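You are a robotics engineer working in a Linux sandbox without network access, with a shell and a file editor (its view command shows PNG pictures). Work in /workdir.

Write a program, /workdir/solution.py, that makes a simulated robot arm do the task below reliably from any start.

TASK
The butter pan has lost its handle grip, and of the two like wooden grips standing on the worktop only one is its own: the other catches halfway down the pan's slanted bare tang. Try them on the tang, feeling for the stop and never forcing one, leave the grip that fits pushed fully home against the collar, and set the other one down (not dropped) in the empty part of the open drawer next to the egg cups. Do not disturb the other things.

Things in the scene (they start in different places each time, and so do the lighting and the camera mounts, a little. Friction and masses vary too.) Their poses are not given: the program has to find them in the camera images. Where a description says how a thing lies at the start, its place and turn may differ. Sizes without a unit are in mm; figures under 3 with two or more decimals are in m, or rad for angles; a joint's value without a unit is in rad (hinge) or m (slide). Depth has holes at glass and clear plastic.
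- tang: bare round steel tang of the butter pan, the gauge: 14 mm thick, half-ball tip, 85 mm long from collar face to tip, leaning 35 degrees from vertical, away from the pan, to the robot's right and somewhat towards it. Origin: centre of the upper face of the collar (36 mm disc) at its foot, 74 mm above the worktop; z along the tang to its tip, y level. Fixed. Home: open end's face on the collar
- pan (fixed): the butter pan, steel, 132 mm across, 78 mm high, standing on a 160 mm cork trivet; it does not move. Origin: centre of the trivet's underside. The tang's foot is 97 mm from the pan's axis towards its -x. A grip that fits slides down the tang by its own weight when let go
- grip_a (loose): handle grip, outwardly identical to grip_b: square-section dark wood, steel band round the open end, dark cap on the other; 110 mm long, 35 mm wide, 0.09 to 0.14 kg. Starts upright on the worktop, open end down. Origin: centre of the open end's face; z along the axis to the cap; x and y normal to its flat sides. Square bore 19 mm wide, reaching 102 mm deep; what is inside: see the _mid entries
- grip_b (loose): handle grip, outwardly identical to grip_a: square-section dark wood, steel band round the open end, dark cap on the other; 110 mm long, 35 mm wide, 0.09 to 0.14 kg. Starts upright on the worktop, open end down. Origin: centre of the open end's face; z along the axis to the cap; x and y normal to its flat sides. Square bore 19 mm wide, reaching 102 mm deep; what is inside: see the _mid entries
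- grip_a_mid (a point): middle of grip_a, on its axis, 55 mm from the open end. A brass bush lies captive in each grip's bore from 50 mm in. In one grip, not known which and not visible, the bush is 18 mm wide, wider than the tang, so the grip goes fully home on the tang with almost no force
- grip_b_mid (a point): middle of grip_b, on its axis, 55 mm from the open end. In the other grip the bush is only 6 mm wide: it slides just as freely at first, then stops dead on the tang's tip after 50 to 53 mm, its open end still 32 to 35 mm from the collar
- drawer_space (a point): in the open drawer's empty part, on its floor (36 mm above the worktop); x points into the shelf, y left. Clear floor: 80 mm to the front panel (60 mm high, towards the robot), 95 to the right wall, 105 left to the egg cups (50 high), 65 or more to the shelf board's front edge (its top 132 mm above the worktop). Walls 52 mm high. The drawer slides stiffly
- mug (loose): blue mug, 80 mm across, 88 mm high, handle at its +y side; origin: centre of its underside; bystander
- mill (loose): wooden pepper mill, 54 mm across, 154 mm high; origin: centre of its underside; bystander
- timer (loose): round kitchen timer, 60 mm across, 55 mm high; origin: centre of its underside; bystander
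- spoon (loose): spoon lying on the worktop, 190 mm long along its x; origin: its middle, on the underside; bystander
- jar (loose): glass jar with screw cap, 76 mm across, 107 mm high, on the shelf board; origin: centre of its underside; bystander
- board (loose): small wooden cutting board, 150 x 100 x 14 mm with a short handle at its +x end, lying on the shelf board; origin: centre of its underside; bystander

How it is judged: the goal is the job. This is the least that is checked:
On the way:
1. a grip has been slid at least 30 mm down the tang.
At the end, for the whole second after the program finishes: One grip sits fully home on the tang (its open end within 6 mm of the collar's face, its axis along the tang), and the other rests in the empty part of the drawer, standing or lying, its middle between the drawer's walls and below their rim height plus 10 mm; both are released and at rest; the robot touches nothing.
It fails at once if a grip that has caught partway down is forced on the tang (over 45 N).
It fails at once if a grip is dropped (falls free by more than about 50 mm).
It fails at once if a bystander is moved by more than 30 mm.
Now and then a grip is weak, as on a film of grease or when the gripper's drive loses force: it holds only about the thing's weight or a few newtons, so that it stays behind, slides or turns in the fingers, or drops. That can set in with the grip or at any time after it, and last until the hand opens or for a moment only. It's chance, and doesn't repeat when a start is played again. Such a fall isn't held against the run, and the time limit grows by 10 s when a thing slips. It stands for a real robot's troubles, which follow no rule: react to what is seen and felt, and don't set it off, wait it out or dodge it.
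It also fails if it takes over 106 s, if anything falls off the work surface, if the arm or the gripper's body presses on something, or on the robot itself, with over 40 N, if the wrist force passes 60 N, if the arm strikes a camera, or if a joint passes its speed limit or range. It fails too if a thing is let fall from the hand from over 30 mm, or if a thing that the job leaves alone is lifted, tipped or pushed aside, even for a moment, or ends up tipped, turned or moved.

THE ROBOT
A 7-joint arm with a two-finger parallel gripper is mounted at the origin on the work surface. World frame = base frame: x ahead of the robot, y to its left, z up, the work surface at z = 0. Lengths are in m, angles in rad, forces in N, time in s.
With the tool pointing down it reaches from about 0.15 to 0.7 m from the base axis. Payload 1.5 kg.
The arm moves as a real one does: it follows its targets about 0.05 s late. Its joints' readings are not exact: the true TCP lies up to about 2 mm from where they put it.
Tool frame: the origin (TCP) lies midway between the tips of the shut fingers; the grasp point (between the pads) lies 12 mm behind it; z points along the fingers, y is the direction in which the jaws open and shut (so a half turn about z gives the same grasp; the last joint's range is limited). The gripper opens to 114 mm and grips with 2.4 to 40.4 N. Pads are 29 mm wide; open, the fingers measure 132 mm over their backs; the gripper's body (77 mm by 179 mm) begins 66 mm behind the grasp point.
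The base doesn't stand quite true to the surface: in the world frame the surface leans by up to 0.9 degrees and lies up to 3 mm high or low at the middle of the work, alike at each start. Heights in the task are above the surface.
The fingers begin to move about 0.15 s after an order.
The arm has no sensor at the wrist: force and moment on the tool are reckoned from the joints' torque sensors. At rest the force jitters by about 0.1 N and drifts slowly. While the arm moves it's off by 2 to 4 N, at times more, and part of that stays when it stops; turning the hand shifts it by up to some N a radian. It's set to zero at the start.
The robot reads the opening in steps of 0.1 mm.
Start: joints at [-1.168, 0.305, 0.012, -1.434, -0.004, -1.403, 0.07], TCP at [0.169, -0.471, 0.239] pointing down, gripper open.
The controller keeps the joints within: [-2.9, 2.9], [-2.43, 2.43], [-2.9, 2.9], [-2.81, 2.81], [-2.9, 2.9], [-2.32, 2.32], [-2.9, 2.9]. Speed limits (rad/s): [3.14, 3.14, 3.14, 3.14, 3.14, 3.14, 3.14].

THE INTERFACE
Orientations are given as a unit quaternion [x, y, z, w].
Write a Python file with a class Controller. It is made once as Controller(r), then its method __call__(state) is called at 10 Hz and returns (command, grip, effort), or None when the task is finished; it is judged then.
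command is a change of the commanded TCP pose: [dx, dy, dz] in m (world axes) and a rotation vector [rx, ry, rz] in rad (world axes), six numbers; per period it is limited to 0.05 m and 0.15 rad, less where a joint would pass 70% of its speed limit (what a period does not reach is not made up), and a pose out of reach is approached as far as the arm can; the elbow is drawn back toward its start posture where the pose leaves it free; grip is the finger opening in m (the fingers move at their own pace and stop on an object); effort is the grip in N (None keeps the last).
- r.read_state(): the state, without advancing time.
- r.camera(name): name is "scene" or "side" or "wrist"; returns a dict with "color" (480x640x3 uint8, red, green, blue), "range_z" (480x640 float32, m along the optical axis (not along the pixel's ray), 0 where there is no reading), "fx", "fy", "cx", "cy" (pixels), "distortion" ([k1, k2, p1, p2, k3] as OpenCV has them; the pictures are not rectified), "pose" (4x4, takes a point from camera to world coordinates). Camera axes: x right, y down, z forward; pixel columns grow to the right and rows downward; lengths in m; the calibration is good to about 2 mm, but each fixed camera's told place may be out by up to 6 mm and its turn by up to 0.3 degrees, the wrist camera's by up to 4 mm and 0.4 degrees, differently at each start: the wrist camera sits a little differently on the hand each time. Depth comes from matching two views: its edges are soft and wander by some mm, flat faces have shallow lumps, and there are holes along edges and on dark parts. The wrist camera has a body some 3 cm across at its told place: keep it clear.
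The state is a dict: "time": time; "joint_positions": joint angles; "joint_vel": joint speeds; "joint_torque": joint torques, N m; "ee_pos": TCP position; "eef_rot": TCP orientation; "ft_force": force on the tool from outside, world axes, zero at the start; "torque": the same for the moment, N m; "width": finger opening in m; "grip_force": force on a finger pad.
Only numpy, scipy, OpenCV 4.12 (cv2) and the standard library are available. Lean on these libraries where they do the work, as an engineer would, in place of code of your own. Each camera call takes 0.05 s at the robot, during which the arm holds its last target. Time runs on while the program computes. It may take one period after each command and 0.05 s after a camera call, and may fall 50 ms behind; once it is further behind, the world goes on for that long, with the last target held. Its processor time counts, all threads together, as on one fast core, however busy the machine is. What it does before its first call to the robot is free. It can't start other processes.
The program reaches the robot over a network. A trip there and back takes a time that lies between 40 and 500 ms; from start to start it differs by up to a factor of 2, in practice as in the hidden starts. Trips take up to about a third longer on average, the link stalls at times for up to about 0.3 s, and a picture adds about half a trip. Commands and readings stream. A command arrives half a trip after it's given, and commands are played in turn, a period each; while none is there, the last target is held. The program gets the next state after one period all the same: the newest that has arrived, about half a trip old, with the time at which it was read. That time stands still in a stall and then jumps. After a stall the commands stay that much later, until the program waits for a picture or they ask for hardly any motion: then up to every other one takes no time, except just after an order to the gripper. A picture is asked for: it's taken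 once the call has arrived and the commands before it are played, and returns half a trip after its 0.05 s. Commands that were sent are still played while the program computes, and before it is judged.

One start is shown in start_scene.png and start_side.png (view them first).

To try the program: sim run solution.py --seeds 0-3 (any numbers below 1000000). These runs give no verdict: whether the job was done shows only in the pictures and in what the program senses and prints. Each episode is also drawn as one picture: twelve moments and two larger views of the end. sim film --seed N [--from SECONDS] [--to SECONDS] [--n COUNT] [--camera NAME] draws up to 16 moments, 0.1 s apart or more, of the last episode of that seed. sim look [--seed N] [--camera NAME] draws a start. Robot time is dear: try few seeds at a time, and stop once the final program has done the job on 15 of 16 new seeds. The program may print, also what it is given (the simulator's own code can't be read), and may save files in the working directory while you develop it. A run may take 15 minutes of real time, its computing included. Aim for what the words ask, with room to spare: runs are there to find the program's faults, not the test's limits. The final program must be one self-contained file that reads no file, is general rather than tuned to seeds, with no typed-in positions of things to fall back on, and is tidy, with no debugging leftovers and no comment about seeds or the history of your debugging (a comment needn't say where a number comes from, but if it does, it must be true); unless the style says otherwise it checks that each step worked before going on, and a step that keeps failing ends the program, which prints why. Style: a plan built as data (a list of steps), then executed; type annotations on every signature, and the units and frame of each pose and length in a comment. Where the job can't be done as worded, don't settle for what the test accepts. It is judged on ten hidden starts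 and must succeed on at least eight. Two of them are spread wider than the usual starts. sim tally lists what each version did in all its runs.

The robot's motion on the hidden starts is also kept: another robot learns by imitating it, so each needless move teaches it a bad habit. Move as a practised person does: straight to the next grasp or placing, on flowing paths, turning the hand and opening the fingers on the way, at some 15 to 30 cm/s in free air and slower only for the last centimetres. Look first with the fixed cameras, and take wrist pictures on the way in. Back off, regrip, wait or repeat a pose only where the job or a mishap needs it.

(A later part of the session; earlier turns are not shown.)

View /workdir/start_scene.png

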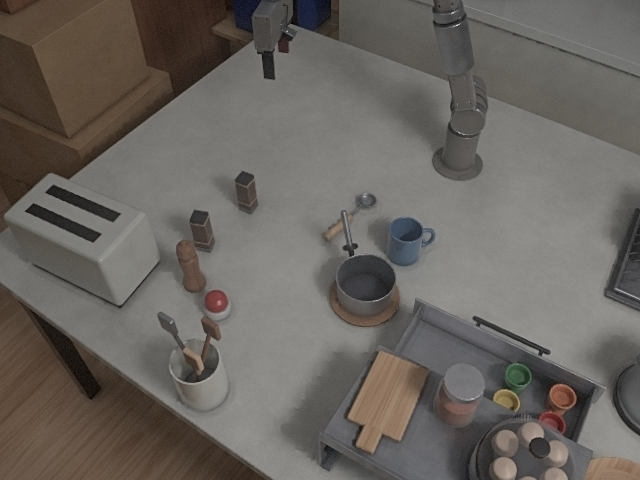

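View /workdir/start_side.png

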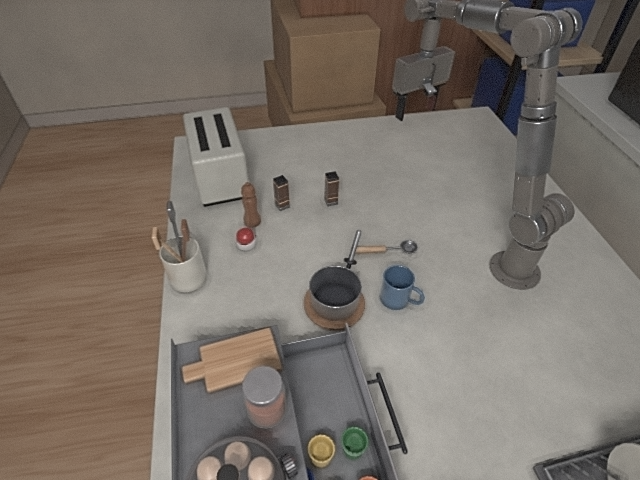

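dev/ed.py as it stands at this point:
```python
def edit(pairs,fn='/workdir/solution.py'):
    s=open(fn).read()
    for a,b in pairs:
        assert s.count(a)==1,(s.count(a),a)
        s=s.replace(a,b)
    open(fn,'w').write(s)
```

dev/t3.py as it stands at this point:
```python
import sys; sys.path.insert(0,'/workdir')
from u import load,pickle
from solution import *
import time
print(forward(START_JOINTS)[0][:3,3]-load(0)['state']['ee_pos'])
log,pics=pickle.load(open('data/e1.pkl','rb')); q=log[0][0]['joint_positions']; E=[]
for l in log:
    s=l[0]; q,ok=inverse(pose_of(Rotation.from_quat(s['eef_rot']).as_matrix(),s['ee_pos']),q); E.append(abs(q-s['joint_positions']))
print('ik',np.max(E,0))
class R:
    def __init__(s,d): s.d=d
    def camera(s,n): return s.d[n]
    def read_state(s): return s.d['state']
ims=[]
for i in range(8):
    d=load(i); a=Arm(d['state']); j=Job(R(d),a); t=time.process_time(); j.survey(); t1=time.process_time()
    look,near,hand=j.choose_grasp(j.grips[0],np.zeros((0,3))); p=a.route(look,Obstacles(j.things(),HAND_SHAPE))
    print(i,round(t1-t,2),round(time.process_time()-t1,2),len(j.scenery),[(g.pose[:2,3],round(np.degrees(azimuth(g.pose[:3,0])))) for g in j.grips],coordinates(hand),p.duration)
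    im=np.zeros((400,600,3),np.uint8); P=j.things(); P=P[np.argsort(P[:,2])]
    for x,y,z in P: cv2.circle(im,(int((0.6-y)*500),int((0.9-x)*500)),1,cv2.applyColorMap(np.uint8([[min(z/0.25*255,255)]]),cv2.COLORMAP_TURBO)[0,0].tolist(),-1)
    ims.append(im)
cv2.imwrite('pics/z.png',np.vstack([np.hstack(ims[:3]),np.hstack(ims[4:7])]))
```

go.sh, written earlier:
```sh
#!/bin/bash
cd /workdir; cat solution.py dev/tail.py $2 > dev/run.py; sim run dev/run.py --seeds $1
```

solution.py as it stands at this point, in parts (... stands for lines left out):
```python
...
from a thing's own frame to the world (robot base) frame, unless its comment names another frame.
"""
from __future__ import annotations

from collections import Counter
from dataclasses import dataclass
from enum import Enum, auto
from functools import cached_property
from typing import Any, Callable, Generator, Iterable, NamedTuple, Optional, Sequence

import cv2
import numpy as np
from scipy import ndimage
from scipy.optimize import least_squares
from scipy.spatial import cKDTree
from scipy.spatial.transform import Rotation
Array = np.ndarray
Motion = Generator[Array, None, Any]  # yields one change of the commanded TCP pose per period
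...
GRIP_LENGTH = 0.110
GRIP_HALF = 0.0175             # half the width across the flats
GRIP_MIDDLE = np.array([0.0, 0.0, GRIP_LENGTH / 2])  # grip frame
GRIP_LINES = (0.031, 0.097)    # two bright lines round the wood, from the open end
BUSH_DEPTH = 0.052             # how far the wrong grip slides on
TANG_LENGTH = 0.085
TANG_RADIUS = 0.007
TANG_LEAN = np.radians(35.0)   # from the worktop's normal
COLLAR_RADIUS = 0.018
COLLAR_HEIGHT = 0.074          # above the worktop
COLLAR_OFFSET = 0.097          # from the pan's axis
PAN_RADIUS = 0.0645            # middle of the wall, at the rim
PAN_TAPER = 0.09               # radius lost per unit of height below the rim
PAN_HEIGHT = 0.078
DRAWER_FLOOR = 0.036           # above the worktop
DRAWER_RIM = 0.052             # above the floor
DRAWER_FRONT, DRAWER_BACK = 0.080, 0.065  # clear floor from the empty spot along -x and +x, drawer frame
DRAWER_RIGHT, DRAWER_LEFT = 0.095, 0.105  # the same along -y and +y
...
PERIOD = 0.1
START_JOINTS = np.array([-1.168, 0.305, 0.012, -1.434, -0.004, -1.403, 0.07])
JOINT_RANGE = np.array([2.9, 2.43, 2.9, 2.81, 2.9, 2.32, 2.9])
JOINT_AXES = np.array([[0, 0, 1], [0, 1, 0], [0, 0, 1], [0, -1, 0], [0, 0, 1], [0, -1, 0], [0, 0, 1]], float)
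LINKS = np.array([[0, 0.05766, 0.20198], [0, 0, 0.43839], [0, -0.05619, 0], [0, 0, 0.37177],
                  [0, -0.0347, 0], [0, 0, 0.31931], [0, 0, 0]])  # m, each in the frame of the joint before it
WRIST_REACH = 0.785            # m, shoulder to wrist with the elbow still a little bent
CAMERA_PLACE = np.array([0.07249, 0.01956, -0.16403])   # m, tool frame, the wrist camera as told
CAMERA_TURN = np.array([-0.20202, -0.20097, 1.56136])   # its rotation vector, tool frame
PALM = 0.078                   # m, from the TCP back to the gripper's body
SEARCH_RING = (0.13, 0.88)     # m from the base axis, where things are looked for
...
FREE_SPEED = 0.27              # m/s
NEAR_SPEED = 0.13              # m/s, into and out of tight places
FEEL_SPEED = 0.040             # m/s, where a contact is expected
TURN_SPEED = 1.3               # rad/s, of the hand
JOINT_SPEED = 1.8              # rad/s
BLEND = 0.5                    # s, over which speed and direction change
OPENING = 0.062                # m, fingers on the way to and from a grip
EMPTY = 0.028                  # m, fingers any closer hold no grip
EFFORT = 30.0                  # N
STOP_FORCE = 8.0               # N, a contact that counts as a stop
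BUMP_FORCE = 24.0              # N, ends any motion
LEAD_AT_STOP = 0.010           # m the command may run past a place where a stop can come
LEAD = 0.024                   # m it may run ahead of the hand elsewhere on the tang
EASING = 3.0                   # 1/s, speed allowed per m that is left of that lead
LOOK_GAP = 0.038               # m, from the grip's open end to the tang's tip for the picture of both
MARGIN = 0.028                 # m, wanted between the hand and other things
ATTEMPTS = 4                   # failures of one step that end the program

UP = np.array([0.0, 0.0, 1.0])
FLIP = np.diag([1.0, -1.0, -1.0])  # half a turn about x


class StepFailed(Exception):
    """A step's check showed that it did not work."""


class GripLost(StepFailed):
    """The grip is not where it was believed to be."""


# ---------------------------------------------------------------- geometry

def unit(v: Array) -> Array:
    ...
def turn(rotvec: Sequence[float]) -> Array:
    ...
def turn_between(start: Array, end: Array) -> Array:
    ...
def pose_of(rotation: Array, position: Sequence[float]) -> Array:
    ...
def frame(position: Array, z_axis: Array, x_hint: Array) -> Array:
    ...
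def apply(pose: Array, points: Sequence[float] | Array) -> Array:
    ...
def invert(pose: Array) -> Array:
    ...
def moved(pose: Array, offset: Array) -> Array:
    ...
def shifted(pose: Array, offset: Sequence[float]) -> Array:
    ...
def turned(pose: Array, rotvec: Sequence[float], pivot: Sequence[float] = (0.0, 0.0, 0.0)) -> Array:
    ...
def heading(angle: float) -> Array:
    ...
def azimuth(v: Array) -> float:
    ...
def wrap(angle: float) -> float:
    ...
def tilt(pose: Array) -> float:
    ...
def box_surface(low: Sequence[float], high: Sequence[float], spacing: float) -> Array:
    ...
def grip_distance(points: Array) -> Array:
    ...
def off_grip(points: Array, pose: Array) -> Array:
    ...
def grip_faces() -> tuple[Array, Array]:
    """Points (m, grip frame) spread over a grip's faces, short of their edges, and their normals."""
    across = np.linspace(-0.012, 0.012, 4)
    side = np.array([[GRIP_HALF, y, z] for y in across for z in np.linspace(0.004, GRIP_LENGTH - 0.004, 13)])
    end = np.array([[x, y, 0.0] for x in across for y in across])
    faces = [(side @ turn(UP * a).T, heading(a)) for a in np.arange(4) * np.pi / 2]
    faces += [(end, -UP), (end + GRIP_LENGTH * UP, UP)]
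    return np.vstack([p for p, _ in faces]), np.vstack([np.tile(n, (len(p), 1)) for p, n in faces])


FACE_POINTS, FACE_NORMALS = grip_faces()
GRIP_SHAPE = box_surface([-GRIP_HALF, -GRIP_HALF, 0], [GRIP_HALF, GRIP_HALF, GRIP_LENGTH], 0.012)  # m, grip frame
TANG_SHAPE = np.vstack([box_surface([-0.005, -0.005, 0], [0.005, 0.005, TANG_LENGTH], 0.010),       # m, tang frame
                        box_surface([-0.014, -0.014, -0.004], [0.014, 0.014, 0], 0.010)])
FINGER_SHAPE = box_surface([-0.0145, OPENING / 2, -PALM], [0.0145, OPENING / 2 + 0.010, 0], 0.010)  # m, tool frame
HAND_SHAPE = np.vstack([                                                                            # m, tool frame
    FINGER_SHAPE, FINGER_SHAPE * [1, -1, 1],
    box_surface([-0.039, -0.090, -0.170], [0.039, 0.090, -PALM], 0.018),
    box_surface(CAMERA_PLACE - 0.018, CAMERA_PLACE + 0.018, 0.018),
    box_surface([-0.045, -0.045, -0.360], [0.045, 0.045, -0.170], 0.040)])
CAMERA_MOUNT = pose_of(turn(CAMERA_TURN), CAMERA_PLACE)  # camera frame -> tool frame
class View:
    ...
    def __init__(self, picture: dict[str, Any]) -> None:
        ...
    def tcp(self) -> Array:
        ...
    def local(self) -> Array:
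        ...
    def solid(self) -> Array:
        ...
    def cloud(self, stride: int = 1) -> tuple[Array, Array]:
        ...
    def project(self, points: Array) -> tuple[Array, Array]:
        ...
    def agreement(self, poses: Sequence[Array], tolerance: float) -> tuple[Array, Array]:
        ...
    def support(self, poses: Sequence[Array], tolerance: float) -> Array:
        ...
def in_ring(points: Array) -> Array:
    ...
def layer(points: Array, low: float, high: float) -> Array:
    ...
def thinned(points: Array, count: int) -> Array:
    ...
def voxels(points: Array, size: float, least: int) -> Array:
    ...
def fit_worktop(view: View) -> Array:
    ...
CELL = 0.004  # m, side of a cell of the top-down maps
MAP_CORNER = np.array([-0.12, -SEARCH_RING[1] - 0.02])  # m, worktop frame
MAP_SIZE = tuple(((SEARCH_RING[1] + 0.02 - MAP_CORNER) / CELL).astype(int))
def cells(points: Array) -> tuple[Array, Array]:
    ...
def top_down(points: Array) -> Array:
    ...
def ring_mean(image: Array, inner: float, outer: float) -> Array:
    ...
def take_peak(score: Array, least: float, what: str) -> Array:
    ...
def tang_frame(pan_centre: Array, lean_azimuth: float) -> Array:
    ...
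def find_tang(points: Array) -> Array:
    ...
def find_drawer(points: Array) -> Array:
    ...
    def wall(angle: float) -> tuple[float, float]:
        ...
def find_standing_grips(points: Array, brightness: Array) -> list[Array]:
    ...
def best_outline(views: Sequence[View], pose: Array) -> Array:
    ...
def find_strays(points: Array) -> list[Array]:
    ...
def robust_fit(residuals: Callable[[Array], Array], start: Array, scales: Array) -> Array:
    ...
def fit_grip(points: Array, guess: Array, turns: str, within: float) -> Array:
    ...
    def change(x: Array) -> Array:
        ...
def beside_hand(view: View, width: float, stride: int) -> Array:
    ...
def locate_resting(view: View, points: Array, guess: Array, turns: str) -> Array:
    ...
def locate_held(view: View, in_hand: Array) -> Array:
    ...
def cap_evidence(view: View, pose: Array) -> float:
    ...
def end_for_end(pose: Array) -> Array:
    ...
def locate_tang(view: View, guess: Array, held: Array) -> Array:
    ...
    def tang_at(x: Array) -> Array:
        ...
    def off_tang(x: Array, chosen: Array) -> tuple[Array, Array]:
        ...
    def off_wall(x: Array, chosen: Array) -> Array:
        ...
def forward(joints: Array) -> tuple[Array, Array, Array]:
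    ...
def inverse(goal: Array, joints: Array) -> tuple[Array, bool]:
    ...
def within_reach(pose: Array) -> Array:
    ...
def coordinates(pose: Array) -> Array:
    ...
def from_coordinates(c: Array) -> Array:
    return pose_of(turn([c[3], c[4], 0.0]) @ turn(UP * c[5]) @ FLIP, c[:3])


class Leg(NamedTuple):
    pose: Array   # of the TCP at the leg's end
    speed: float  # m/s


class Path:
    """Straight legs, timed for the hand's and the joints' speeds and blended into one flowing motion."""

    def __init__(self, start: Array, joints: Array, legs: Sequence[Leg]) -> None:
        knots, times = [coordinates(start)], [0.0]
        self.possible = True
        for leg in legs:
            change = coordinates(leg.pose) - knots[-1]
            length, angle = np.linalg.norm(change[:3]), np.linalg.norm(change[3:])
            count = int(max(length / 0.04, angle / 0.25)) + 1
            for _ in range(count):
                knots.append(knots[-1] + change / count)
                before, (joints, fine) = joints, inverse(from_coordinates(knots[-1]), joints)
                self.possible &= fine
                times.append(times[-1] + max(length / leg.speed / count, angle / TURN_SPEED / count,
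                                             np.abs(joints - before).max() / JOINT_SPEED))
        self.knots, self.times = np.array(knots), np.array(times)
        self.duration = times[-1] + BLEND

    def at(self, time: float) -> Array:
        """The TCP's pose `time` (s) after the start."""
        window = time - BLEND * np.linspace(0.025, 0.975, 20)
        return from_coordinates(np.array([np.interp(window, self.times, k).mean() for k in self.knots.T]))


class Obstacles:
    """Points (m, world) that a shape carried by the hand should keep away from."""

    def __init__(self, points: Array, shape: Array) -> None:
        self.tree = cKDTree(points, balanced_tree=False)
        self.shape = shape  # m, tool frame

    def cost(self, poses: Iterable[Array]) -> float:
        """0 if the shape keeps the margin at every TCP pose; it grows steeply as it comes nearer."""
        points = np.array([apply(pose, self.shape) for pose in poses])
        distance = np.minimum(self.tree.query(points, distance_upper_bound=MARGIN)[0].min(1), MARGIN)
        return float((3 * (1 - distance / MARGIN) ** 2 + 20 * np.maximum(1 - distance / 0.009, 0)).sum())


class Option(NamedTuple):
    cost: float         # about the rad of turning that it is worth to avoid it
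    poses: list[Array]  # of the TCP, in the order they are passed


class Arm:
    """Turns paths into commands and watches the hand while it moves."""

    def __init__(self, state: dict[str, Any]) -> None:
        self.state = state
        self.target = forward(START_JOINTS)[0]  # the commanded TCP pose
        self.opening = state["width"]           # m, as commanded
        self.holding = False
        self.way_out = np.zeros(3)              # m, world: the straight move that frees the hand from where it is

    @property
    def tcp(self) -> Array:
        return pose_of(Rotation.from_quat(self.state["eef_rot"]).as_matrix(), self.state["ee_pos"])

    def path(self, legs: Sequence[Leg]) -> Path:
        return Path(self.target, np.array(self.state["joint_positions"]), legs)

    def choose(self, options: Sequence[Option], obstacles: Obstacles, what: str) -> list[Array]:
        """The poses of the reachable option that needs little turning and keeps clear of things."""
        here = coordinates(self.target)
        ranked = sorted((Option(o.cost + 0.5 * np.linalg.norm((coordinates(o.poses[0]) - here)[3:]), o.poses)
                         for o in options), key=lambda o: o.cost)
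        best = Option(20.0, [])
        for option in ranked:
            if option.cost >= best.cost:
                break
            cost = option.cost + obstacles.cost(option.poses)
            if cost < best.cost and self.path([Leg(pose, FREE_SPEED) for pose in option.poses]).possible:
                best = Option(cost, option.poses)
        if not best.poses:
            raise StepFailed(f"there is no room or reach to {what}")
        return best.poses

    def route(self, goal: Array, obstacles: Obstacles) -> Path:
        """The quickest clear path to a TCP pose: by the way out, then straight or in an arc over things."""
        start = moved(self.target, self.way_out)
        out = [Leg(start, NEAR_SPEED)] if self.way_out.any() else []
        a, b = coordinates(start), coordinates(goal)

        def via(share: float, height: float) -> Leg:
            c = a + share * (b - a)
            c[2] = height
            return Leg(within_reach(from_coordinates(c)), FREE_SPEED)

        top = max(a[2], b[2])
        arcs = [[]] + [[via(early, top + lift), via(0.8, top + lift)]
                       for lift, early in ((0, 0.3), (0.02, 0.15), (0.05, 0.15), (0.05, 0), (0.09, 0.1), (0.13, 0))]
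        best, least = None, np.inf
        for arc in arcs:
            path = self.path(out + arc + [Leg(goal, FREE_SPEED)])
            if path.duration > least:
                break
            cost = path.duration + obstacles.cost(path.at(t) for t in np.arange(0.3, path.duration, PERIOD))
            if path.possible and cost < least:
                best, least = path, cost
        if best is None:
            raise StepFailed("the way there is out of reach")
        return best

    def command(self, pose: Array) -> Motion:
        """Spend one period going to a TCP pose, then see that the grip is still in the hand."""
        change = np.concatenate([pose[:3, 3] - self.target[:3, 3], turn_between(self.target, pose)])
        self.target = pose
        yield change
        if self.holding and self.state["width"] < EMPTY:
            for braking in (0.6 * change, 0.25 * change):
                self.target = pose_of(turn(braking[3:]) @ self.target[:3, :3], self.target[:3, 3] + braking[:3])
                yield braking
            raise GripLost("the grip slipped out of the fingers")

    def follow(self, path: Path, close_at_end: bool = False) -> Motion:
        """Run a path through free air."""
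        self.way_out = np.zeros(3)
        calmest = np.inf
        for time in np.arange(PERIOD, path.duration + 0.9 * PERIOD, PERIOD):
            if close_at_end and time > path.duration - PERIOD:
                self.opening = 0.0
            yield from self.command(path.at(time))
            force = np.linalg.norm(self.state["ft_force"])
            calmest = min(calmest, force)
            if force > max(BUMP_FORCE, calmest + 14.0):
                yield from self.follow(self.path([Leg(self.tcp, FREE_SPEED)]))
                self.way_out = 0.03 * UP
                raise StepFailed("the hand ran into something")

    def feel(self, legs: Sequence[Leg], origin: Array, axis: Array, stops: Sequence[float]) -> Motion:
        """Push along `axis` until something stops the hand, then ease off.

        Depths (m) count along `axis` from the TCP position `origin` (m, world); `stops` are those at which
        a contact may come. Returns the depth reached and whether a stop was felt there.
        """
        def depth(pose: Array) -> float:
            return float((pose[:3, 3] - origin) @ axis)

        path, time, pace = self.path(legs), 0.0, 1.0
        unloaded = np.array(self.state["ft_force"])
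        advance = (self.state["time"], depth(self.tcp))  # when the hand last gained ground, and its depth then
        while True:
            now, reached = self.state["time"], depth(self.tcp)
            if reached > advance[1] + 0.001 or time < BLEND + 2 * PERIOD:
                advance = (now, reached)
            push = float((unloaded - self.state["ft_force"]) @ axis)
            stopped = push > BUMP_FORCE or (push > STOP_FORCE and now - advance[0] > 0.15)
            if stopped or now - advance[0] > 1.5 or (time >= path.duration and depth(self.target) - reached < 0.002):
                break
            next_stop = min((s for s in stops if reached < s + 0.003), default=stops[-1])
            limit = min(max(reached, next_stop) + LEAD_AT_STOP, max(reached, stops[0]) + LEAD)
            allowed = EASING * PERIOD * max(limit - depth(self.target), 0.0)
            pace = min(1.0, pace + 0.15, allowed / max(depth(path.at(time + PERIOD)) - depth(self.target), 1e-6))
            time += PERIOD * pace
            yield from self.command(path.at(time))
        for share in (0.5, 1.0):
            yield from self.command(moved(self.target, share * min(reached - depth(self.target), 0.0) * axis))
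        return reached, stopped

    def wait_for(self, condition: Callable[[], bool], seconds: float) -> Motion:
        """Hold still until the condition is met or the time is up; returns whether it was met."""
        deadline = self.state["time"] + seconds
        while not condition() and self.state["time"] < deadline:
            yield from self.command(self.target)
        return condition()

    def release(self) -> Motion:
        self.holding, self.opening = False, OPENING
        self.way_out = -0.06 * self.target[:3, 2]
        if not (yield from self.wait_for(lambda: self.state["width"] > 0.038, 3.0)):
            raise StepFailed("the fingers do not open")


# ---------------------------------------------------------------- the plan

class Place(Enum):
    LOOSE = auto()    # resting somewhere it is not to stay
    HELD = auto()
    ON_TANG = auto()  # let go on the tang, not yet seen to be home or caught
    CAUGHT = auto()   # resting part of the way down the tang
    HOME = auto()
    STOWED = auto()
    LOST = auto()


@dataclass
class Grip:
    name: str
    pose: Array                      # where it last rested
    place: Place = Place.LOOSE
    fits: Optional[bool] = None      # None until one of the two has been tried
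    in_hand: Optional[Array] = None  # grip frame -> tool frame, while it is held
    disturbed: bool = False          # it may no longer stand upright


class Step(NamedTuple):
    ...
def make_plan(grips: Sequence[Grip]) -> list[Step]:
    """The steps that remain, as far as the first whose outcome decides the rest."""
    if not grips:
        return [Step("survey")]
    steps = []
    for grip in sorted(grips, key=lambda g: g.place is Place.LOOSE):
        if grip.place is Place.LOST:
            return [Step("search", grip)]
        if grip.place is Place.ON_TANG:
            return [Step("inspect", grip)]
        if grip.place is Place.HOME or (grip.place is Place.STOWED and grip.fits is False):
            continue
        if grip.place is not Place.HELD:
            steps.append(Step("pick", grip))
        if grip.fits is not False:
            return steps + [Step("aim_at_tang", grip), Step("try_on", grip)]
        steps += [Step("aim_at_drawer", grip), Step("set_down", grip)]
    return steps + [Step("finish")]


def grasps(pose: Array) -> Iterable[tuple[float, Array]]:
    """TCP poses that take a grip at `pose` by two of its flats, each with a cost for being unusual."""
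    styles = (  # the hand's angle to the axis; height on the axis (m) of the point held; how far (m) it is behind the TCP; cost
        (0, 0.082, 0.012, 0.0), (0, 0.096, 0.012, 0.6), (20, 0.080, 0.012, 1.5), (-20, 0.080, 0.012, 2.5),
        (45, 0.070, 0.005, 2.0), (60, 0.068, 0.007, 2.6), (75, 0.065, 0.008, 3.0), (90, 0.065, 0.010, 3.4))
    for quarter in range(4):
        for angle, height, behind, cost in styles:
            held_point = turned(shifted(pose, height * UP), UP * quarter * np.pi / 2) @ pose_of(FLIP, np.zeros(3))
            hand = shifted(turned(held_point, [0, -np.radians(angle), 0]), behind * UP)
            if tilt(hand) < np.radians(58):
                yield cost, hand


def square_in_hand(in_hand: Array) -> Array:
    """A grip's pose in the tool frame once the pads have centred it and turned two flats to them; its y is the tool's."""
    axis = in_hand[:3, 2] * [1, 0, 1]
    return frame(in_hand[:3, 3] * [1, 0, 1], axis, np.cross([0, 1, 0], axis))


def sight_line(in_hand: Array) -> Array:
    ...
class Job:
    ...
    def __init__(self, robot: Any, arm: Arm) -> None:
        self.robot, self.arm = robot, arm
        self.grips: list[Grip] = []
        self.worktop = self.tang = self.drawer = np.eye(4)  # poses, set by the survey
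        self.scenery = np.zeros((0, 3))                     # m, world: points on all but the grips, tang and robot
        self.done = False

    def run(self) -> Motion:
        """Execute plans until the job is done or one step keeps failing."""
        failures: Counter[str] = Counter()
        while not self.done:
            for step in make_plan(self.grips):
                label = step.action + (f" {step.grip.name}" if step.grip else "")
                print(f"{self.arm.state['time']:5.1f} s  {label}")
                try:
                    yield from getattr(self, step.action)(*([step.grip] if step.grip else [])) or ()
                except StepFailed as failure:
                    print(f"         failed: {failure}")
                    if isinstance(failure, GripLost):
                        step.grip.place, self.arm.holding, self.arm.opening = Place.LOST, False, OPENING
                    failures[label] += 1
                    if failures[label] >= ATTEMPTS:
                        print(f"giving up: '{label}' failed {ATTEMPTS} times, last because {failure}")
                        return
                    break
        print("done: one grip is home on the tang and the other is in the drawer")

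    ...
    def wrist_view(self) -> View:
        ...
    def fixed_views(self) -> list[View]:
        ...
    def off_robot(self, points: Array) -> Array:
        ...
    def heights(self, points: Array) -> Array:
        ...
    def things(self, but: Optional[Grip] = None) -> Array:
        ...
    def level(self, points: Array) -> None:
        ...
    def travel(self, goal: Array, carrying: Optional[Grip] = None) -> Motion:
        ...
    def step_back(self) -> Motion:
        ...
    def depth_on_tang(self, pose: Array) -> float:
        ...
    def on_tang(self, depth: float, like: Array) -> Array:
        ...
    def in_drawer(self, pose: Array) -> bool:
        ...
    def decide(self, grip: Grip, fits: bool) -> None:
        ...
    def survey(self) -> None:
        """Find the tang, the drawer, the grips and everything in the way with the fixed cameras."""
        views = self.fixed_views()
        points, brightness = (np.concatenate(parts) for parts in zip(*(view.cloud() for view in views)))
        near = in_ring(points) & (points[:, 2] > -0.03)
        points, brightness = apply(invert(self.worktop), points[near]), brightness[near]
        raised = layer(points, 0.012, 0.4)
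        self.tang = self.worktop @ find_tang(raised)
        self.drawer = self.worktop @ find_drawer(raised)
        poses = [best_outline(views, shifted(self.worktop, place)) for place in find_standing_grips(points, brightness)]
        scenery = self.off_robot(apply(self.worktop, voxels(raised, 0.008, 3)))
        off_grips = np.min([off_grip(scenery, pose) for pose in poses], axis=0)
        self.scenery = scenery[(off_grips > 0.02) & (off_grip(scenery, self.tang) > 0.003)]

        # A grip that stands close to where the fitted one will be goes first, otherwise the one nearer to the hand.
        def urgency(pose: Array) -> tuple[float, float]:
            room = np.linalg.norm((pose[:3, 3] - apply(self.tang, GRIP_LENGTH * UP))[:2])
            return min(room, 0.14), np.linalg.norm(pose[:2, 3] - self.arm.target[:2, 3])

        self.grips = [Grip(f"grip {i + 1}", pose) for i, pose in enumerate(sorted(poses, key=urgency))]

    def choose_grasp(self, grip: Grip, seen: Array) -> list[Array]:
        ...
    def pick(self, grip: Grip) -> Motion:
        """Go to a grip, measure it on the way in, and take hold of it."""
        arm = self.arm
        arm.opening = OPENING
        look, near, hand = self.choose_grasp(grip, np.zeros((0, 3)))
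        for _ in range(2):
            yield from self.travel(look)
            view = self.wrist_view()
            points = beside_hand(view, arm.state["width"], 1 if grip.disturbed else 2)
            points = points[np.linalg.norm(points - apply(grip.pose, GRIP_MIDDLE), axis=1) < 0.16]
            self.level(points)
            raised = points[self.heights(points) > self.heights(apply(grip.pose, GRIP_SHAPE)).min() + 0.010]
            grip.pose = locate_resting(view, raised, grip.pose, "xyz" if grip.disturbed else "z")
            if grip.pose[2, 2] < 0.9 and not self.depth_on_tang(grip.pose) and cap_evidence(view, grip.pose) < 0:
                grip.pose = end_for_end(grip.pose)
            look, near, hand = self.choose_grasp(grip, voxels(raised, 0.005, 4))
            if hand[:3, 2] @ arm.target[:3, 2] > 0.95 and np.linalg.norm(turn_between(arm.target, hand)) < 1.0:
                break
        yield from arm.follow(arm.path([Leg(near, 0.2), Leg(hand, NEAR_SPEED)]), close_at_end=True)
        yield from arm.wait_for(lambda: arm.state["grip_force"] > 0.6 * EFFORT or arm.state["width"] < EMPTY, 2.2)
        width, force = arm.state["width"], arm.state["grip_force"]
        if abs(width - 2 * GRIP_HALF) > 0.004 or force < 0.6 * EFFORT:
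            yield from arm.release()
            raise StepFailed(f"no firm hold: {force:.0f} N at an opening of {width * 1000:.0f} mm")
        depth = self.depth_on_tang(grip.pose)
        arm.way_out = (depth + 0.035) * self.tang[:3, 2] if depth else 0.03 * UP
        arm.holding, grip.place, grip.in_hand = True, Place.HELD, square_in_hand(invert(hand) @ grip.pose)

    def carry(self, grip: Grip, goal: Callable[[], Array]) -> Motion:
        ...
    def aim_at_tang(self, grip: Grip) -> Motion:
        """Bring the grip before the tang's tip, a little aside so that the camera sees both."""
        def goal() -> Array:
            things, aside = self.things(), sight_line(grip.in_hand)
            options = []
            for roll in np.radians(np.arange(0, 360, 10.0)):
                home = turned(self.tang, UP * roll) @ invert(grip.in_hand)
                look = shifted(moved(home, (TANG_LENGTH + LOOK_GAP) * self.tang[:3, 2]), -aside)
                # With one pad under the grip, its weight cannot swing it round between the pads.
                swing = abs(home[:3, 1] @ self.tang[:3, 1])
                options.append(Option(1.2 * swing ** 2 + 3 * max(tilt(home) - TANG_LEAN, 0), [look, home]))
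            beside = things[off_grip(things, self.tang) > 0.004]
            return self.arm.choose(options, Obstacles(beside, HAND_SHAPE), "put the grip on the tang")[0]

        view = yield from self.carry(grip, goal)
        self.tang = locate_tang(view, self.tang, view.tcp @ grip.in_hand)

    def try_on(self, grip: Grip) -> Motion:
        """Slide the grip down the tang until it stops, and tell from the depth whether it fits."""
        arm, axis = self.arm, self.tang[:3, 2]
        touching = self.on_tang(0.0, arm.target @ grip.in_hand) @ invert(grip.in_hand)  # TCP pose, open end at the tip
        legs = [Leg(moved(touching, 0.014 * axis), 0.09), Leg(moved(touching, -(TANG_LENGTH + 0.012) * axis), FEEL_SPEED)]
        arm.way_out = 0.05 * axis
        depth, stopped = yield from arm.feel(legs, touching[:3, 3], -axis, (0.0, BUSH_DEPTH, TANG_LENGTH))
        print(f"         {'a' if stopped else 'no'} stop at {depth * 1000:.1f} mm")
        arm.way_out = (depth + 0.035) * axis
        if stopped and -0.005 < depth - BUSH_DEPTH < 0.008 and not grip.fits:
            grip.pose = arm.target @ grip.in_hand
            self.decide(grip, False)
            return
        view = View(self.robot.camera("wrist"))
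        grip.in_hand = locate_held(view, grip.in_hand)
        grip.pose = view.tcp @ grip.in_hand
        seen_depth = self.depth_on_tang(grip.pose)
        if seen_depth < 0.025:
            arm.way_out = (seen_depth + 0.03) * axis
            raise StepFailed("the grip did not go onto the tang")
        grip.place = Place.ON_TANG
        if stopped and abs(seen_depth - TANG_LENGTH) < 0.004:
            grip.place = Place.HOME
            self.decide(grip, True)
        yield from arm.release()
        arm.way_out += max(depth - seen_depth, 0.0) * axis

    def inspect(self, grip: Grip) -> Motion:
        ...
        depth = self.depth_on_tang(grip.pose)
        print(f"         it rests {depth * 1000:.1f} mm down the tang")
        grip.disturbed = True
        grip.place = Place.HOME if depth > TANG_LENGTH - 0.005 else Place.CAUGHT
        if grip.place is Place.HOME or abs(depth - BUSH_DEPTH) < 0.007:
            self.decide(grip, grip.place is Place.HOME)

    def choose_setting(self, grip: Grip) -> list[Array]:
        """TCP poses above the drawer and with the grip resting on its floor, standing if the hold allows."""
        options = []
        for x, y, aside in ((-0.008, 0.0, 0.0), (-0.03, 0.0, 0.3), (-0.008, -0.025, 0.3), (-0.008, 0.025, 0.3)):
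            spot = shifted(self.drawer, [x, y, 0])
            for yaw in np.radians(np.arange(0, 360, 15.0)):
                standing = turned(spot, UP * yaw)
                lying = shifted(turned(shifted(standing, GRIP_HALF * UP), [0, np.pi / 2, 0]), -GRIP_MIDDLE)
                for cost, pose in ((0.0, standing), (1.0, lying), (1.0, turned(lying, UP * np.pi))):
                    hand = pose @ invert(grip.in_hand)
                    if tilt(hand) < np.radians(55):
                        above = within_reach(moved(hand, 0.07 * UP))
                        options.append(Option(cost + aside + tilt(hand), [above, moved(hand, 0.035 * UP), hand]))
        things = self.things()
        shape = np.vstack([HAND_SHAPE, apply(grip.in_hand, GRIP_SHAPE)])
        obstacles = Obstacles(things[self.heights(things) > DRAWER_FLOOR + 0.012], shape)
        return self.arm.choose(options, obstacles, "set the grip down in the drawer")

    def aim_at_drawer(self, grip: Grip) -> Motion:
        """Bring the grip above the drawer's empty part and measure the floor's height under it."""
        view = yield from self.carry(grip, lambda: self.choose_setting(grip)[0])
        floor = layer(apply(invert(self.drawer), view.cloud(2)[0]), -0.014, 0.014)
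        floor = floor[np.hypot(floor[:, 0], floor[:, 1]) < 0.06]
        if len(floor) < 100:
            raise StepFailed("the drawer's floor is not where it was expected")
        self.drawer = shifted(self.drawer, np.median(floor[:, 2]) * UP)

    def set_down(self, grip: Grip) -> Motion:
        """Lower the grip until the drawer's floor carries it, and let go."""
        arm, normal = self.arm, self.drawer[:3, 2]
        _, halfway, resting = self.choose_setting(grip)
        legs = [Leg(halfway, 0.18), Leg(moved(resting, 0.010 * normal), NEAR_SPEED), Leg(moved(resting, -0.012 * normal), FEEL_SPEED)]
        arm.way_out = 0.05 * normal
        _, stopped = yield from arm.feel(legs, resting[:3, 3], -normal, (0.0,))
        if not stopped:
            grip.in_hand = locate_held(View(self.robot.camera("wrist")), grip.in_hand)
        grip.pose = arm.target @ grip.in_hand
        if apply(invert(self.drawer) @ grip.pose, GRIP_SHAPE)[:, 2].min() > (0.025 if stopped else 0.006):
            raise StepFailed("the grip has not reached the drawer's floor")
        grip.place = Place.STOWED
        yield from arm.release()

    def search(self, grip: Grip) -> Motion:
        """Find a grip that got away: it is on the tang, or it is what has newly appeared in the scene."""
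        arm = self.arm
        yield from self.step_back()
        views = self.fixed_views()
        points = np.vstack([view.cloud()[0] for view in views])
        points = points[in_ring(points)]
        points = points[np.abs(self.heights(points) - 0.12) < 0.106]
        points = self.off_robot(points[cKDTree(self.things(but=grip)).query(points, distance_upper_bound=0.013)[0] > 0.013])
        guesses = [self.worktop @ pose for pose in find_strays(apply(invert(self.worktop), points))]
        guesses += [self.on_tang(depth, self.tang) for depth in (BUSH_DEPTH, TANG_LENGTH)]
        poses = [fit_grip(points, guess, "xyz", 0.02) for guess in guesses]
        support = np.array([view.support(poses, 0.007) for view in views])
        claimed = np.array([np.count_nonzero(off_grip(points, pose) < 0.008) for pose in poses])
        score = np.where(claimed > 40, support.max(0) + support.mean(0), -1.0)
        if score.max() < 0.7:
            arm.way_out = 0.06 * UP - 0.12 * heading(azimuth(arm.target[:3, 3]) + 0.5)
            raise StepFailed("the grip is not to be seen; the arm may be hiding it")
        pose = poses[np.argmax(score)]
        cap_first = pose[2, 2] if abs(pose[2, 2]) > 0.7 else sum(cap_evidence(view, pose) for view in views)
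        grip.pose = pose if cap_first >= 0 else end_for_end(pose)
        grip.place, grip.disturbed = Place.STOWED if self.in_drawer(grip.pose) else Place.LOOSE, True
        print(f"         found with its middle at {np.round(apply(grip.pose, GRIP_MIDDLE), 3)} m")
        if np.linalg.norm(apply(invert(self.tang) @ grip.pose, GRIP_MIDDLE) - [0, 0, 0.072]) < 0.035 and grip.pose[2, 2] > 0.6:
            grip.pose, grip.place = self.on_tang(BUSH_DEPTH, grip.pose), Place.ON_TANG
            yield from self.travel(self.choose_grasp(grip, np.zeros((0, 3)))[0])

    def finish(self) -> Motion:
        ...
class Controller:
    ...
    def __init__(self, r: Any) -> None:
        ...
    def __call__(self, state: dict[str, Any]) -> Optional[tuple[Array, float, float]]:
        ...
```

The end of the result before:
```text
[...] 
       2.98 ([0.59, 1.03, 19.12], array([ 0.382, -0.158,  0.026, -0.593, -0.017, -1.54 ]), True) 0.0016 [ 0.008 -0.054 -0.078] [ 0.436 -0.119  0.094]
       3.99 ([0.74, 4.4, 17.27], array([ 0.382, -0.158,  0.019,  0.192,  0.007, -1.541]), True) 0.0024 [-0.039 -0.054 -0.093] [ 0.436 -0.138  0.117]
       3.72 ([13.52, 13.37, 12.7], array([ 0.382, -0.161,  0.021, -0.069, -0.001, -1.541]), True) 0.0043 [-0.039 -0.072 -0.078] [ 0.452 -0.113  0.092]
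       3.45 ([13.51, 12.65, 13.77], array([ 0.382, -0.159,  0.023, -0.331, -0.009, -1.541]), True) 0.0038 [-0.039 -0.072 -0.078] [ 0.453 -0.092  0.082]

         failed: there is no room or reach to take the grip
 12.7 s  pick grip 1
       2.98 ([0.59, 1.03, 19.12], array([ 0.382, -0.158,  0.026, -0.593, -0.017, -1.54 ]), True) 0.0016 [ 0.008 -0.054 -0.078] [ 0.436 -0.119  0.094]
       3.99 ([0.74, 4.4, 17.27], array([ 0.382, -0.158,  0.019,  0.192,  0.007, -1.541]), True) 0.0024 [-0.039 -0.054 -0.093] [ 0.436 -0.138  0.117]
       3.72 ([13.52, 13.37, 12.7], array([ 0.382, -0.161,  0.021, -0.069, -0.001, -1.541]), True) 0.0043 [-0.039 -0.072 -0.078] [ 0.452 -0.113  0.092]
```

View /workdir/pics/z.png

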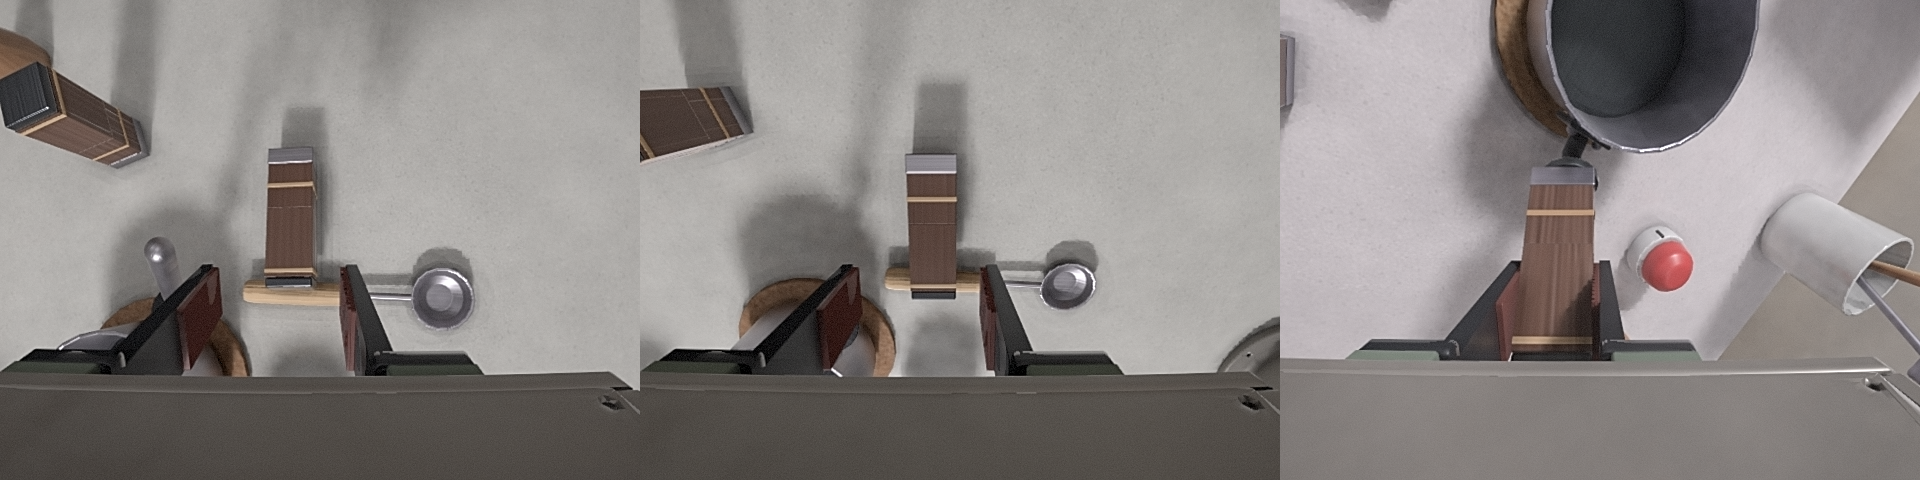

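```bash
cd /workdir; cat > dev/e4.py <<'E'
from ed import edit
s=open('/workdir/solution.py').read()
a=s.index("def grasps("); b=s.index("def square_in_hand")
s=s[:a]+'''class GraspStyle(NamedTuple):
    angle: float               # degrees between the hand and the grip's axis; positive turns the open end to the camera
    heights: Sequence[float]   # m from the open end, of the point held; the usual one first
    behind: float              # m, of that point behind the TCP
    cost: float


GRASP_STYLES = (
    GraspStyle(0, (0.082, 0.096), 0.012, 0.0),
    GraspStyle(20, (0.080,), 0.012, 1.5),
    GraspStyle(-20, (0.080,), 0.012, 2.5),
    GraspStyle(45, (0.072, 0.088, 0.056), 0.005, 2.0),
    GraspStyle(65, (0.070, 0.088, 0.050), 0.007, 2.6),
    GraspStyle(90, (0.065, 0.088, 0.045, 0.025), 0.010, 3.4),
    # These only serve to fetch a fallen grip out of a tight place.
    *(GraspStyle(angle, (0.050, 0.030, 0.075), 0.006, 5.5) for angle in (112, 135, -50, -70, -90, -112, -135)))


def grasps(pose: Array) -> Iterable[tuple[float, Array]]:
    """TCP poses that take a grip at `pose` by two of its flats, each with a cost for being unusual."""
    for quarter, style in product(range(4), GRASP_STYLES):
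        down_the_axis = turned(pose, UP * quarter * np.pi / 2) @ pose_of(FLIP, np.zeros(3))
        aimed = turned(down_the_axis, [0, -np.radians(style.angle), 0])
        if tilt(aimed) < np.radians(58):
            for rank, height in enumerate(style.heights):
                yield style.cost + 0.6 * rank, shifted(moved(aimed, height * pose[:3, 2]), style.behind * UP)


'''+s[b:]
a=s.index("    def choose_setting("); b=s.index("    def search(")
s=s[:a]+'''    def choose_setting(self, grip: Grip) -> list[Array]:
        """TCP poses above the chosen spot, halfway down, and with the grip resting there, standing if the hold allows."""
        options = []
        for x, y, aside in ((-0.008, 0.0, 0.0), (-0.03, 0.0, 0.3), (-0.008, -0.025, 0.3), (-0.008, 0.025, 0.3)):
            for yaw in np.radians(np.arange(0, 360, 15.0)):
                standing = turned(shifted(self.spot, [x, y, 0]), UP * yaw)
                lying = shifted(turned(shifted(standing, GRIP_HALF * UP), [0, np.pi / 2, 0]), -GRIP_MIDDLE)
                for cost, pose in ((0.0, standing), (1.0, lying), (1.0, turned(lying, UP * np.pi))):
                    hand = pose @ invert(grip.in_hand)
                    if tilt(hand) < np.radians(55):
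                        above = within_reach(moved(hand, 0.07 * UP))
                        options.append(Option(cost + aside + tilt(hand), [above, moved(hand, 0.035 * UP), hand]))
        things = self.things()
        things = things[apply(invert(self.spot), things)[:, 2] > 0.012]
        shape = np.vstack([HAND_SHAPE, apply(grip.in_hand, GRIP_SHAPE)])
        return self.arm.choose(options, Obstacles(things, shape), "set the grip down")

    def aim_at_spot(self, grip: Grip, spot: Array) -> Motion:
        """Bring the grip above a spot (a pose on a level surface) and measure the surface's height there."""
        self.spot = spot
        view = yield from self.carry(grip, lambda: self.choose_setting(grip)[0])
        floor = layer(apply(invert(spot), view.cloud(2)[0]), -0.014, 0.014)
        floor = floor[np.hypot(floor[:, 0], floor[:, 1]) < 0.06]
        if len(floor) < 100:
            raise StepFailed("there is no surface where the grip was to go")
        self.spot = shifted(spot, np.median(floor[:, 2]) * UP)

    def aim_at_drawer(self, grip: Grip) -> Motion:
        """Bring the grip above the drawer's empty part."""
        yield from self.aim_at_spot(grip, self.drawer)

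    def aim_at_worktop(self, grip: Grip) -> Motion:
        """Bring a badly held grip above the nearest clear part of the worktop, where it can be taken afresh."""
        places = np.array([radius * heading(angle) for radius in np.arange(0.32, 0.58, 0.025)
                           for angle in np.arange(-1.2, 1.2, 0.06)])  # m, worktop frame
        room = cKDTree(self.things()[:, :2]).query(places[:, :2])[0]
        cost = np.linalg.norm(places[:, :2] - self.arm.target[:2, 3], axis=1) + 5 * np.maximum(0.15 - room, 0)
        yield from self.aim_at_spot(grip, shifted(self.worktop, places[np.argmin(cost)]))

    def set_down(self, grip: Grip) -> Motion:
        """Lower the grip until the surface carries it, and let go."""
        arm, normal = self.arm, self.spot[:3, 2]
        _, halfway, resting = self.choose_setting(grip)
        legs = [Leg(halfway, 0.18), Leg(moved(resting, 0.010 * normal), NEAR_SPEED),
                Leg(moved(resting, -0.012 * normal), FEEL_SPEED)]
        arm.way_out = 0.05 * normal
        depth, stopped = yield from arm.feel(legs, resting[:3, 3], -normal, (0.0,))
        if not stopped or abs(depth) > 0.005:
            grip.in_hand = locate_held(View(self.robot.camera("wrist")), grip.in_hand)
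        grip.pose = arm.target @ grip.in_hand
        if apply(invert(self.spot) @ grip.pose, GRIP_SHAPE)[:, 2].min() > 0.008:
            raise StepFailed("the grip has not reached the surface")
        grip.place = Place.STOWED if self.in_drawer(grip.pose) else Place.LOOSE
        grip.badly_held, grip.disturbed = False, True
        yield from arm.release()

'''+s[b:]
open('/workdir/solution.py','w').write(s)
edit([
("from typing import Any","from itertools import product\nfrom typing import Any"),
('''class GripLost(StepFailed):''','''class NoRoom(StepFailed):
    """No pose for a step is both in reach and clear of things."""


class GripLost(StepFailed):'''),
('raise StepFailed(f"there is no room','raise NoRoom(f"there is no room'),
("best = Option(20.0, [])","best = Option(14.0, [])  # anything dearer all but touches something"),
("[0.039, 0.090, -PALM], 0.018)","[0.039, 0.090, -PALM], 0.015)"),
("    disturbed: bool = False          # it may no longer stand upright\n","    disturbed: bool = False          # it may no longer stand upright\n    badly_held: bool = False         # it has to be set down and taken afresh\n"),
("""        if grip.place is not Place.HELD:
            steps.append(Step("pick", grip))
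""","""        if grip.place is not Place.HELD:
            steps.append(Step("pick", grip))
        elif grip.badly_held:
            return [Step("aim_at_worktop", grip), Step("set_down", grip)]
"""),
("""                    if isinstance(failure, GripLost):
                        step.grip.place, self.arm.holding, self.arm.opening = Place.LOST, False, OPENING
                    failures[label] += 1
""","""                    failures[label] += 1
                    if isinstance(failure, GripLost):
                        step.grip.place, step.grip.badly_held = Place.LOST, False
                        self.arm.holding, self.arm.opening = False, OPENING
                    elif self.arm.holding and (isinstance(failure, NoRoom) or failures[label] > 1):
                        step.grip.badly_held = True
"""),
("ATTEMPTS = 4  ","ATTEMPTS = 5  "),
("self.worktop = self.tang = self.drawer = np.eye(4)  # poses, set by the survey\n",
 "self.worktop = self.tang = self.drawer = np.eye(4)  # poses, set by the survey\n        self.spot = np.eye(4)                               # pose of the place where the held grip is to be set down\n"),
("""        def goal() -> Array:
""","""        def goal() -> Array:
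            if not -0.6 < np.arctan2(-grip.in_hand[0, 2], -grip.in_hand[2, 2]) < 1.75:
                raise NoRoom("the grip's open end points away from the camera")
"""),
("if stopped and abs(seen_depth - TANG_LENGTH) < 0.004:","if stopped and seen_depth > TANG_LENGTH - 0.004:"),
("""< 1.0:
                break
""","""< 1.0:
                break
        else:
            yield from self.travel(look)
"""),
("""        off_grips = np.min(""","""        scenery = scenery[cKDTree(scenery).query(scenery, k=4)[0][:, -1] < 0.016]  # lone points are depth's stray readings
        off_grips = np.min("""),
])
E
python3 dev/e4.py; python3 dev/t3.py | tail -8;  dev/go.sh 3 dev/inj.py
```

View /workdir/pics/z.png

```text
0 2.58 0.12 5730 [(array([ 0.526 , -0.4699]), 48), (array([ 0.422, -0.118]), 48)] [ 0.5262 -0.4708  0.0662  0.0128  0.0023 -0.733 ] 1.8502905260438913
1 1.37 0.08 5496 [(array([ 0.41, -0.21]), 36), (array([ 0.482, -0.45 ]), 78)] [ 0.4099 -0.2107  0.0645  0.0105 -0.0016  0.6283] 1.9263264360235353
2 1.07 0.09 5712 [(array([ 0.454, -0.138]), 18), (array([ 0.518, -0.422]), 78)] [ 0.4537 -0.139   0.0607  0.0134 -0.0048  0.3141] 2.1388277957576163
3 1.08 0.06 5627 [(array([ 0.494, -0.454]), 84), (array([ 0.554, -0.238]), 24)] [ 0.4938 -0.4544  0.0677  0.0058 -0.0034 -0.1047] 1.7309475725358099
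4 1.14 0.07 5808 [(array([ 0.534, -0.334]), 30), (array([ 0.386, -0.182]), 12)] [ 0.5341 -0.3348  0.0654  0.0111  0.0008 -1.0472] 1.9663457226288428
5 1.03 0.11 5439 [(array([ 0.514, -0.122]), 24), (array([ 0.482, -0.41 ]), 42)] [ 0.5139 -0.1227  0.0719  0.0094 -0.0015 -1.1519] 2.3278771635105784
6 1.55 0.08 5294 [(array([ 0.526, -0.354]), 48), (array([ 0.638, -0.334]), 18)] [ 0.5257 -0.3546  0.0704  0.0091 -0.0044 -0.7331] 1.9089472519879227
7 1.18 0.13 5666 [(array([ 0.502, -0.118]), 36), (array([ 0.502, -0.466]), 84)] [ 0.502  -0.1187  0.0727  0.0094 -0.     -0.9425] 2.307974940857071
seed 3: ran (43.43 s, 2.03 s of it while the program computed)
  peaks (forces smoothed over 0.04 s; joint_speed as a share of its limit): {'wrist_N': 17.77, 'joint_speed': 0.57}
  printed:
      0.0 s  survey
      0.5 s  pick grip 1
               # locate_resting [ 490.366 -459.128   -2.758] d [-3.631 -5.126 -0.503] rot [-0.012 -0.021  3.612] sup 1.00
      5.1 s  aim_at_tang grip 1
       INJECT at 6.1917 [ 0.458 -0.387  0.135]
             failed: the grip slipped out of the fingers
      7.5 s  search grip 1
               # cap_evidence -52 [-0.476 -0.879  0.029]
               # cap_evidence -80 [-0.476 -0.879  0.029]
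             found with its middle at [ 0.451 -0.177  0.016] m
      8.2 s  pick grip 1
               # locate_resting [ 422.39  -222.848   17.974] d [-2.49   2.637  0.229] rot [-2.228 -8.266 -1.432] sup 0.97
               # cap_evidence 174 [0.499 0.867 0.007]
     12.2 s  aim_at_tang grip 1
             failed: the grip's open end points away from the camera
     12.2 s  aim_at_worktop grip 1
               # locate_held [-21.191  -0.095 -26.791] ang -135.0 sup 1.00
     13.8 s  set_down grip 1
     16.2 s  pick grip 1
               # locate_resting [ 354.179 -351.455   15.915] d [-1.302 -0.223 -0.551] rot [ 0.203  0.279 -0.831] sup 1.00
               # cap_evidence 181 [0.513 0.859 0.007]
     22.2 s  aim_at_tang grip 1
               # locate_held [67.261  0.674 22.601] ang 65.0 sup 1.00
               # locate_tang tip [ 426.947 -147.472  143.231] d [ 1.814 -1.631  0.313] az -120.4 was -122.0
     25.6 s  try_on grip 1
             a stop at 87.1 mm
               # locate_held [69.477 -0.429 23.099] ang 65.4 sup 1.00
             grip 1 fits
     31.1 s  pick grip 2
               # locate_resting [ 548.743 -240.93    -0.423] d [-5.254 -2.924  0.387] rot [ 0.015  0.026 -4.446] sup 1.00
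     34.9 s  aim_at_drawer grip 2
               # locate_held [ 0.483 -0.95  70.229] ang 0.0 sup 1.00
     38.0 s  set_down grip 2
     40.2 s  finish
    done: one grip is home on the tang and the other is in the drawer
    /workdir/data/r_162181704.pkl
seed 3 drawn, picture: /workdir/pics/film_26_3.png
1 run
```

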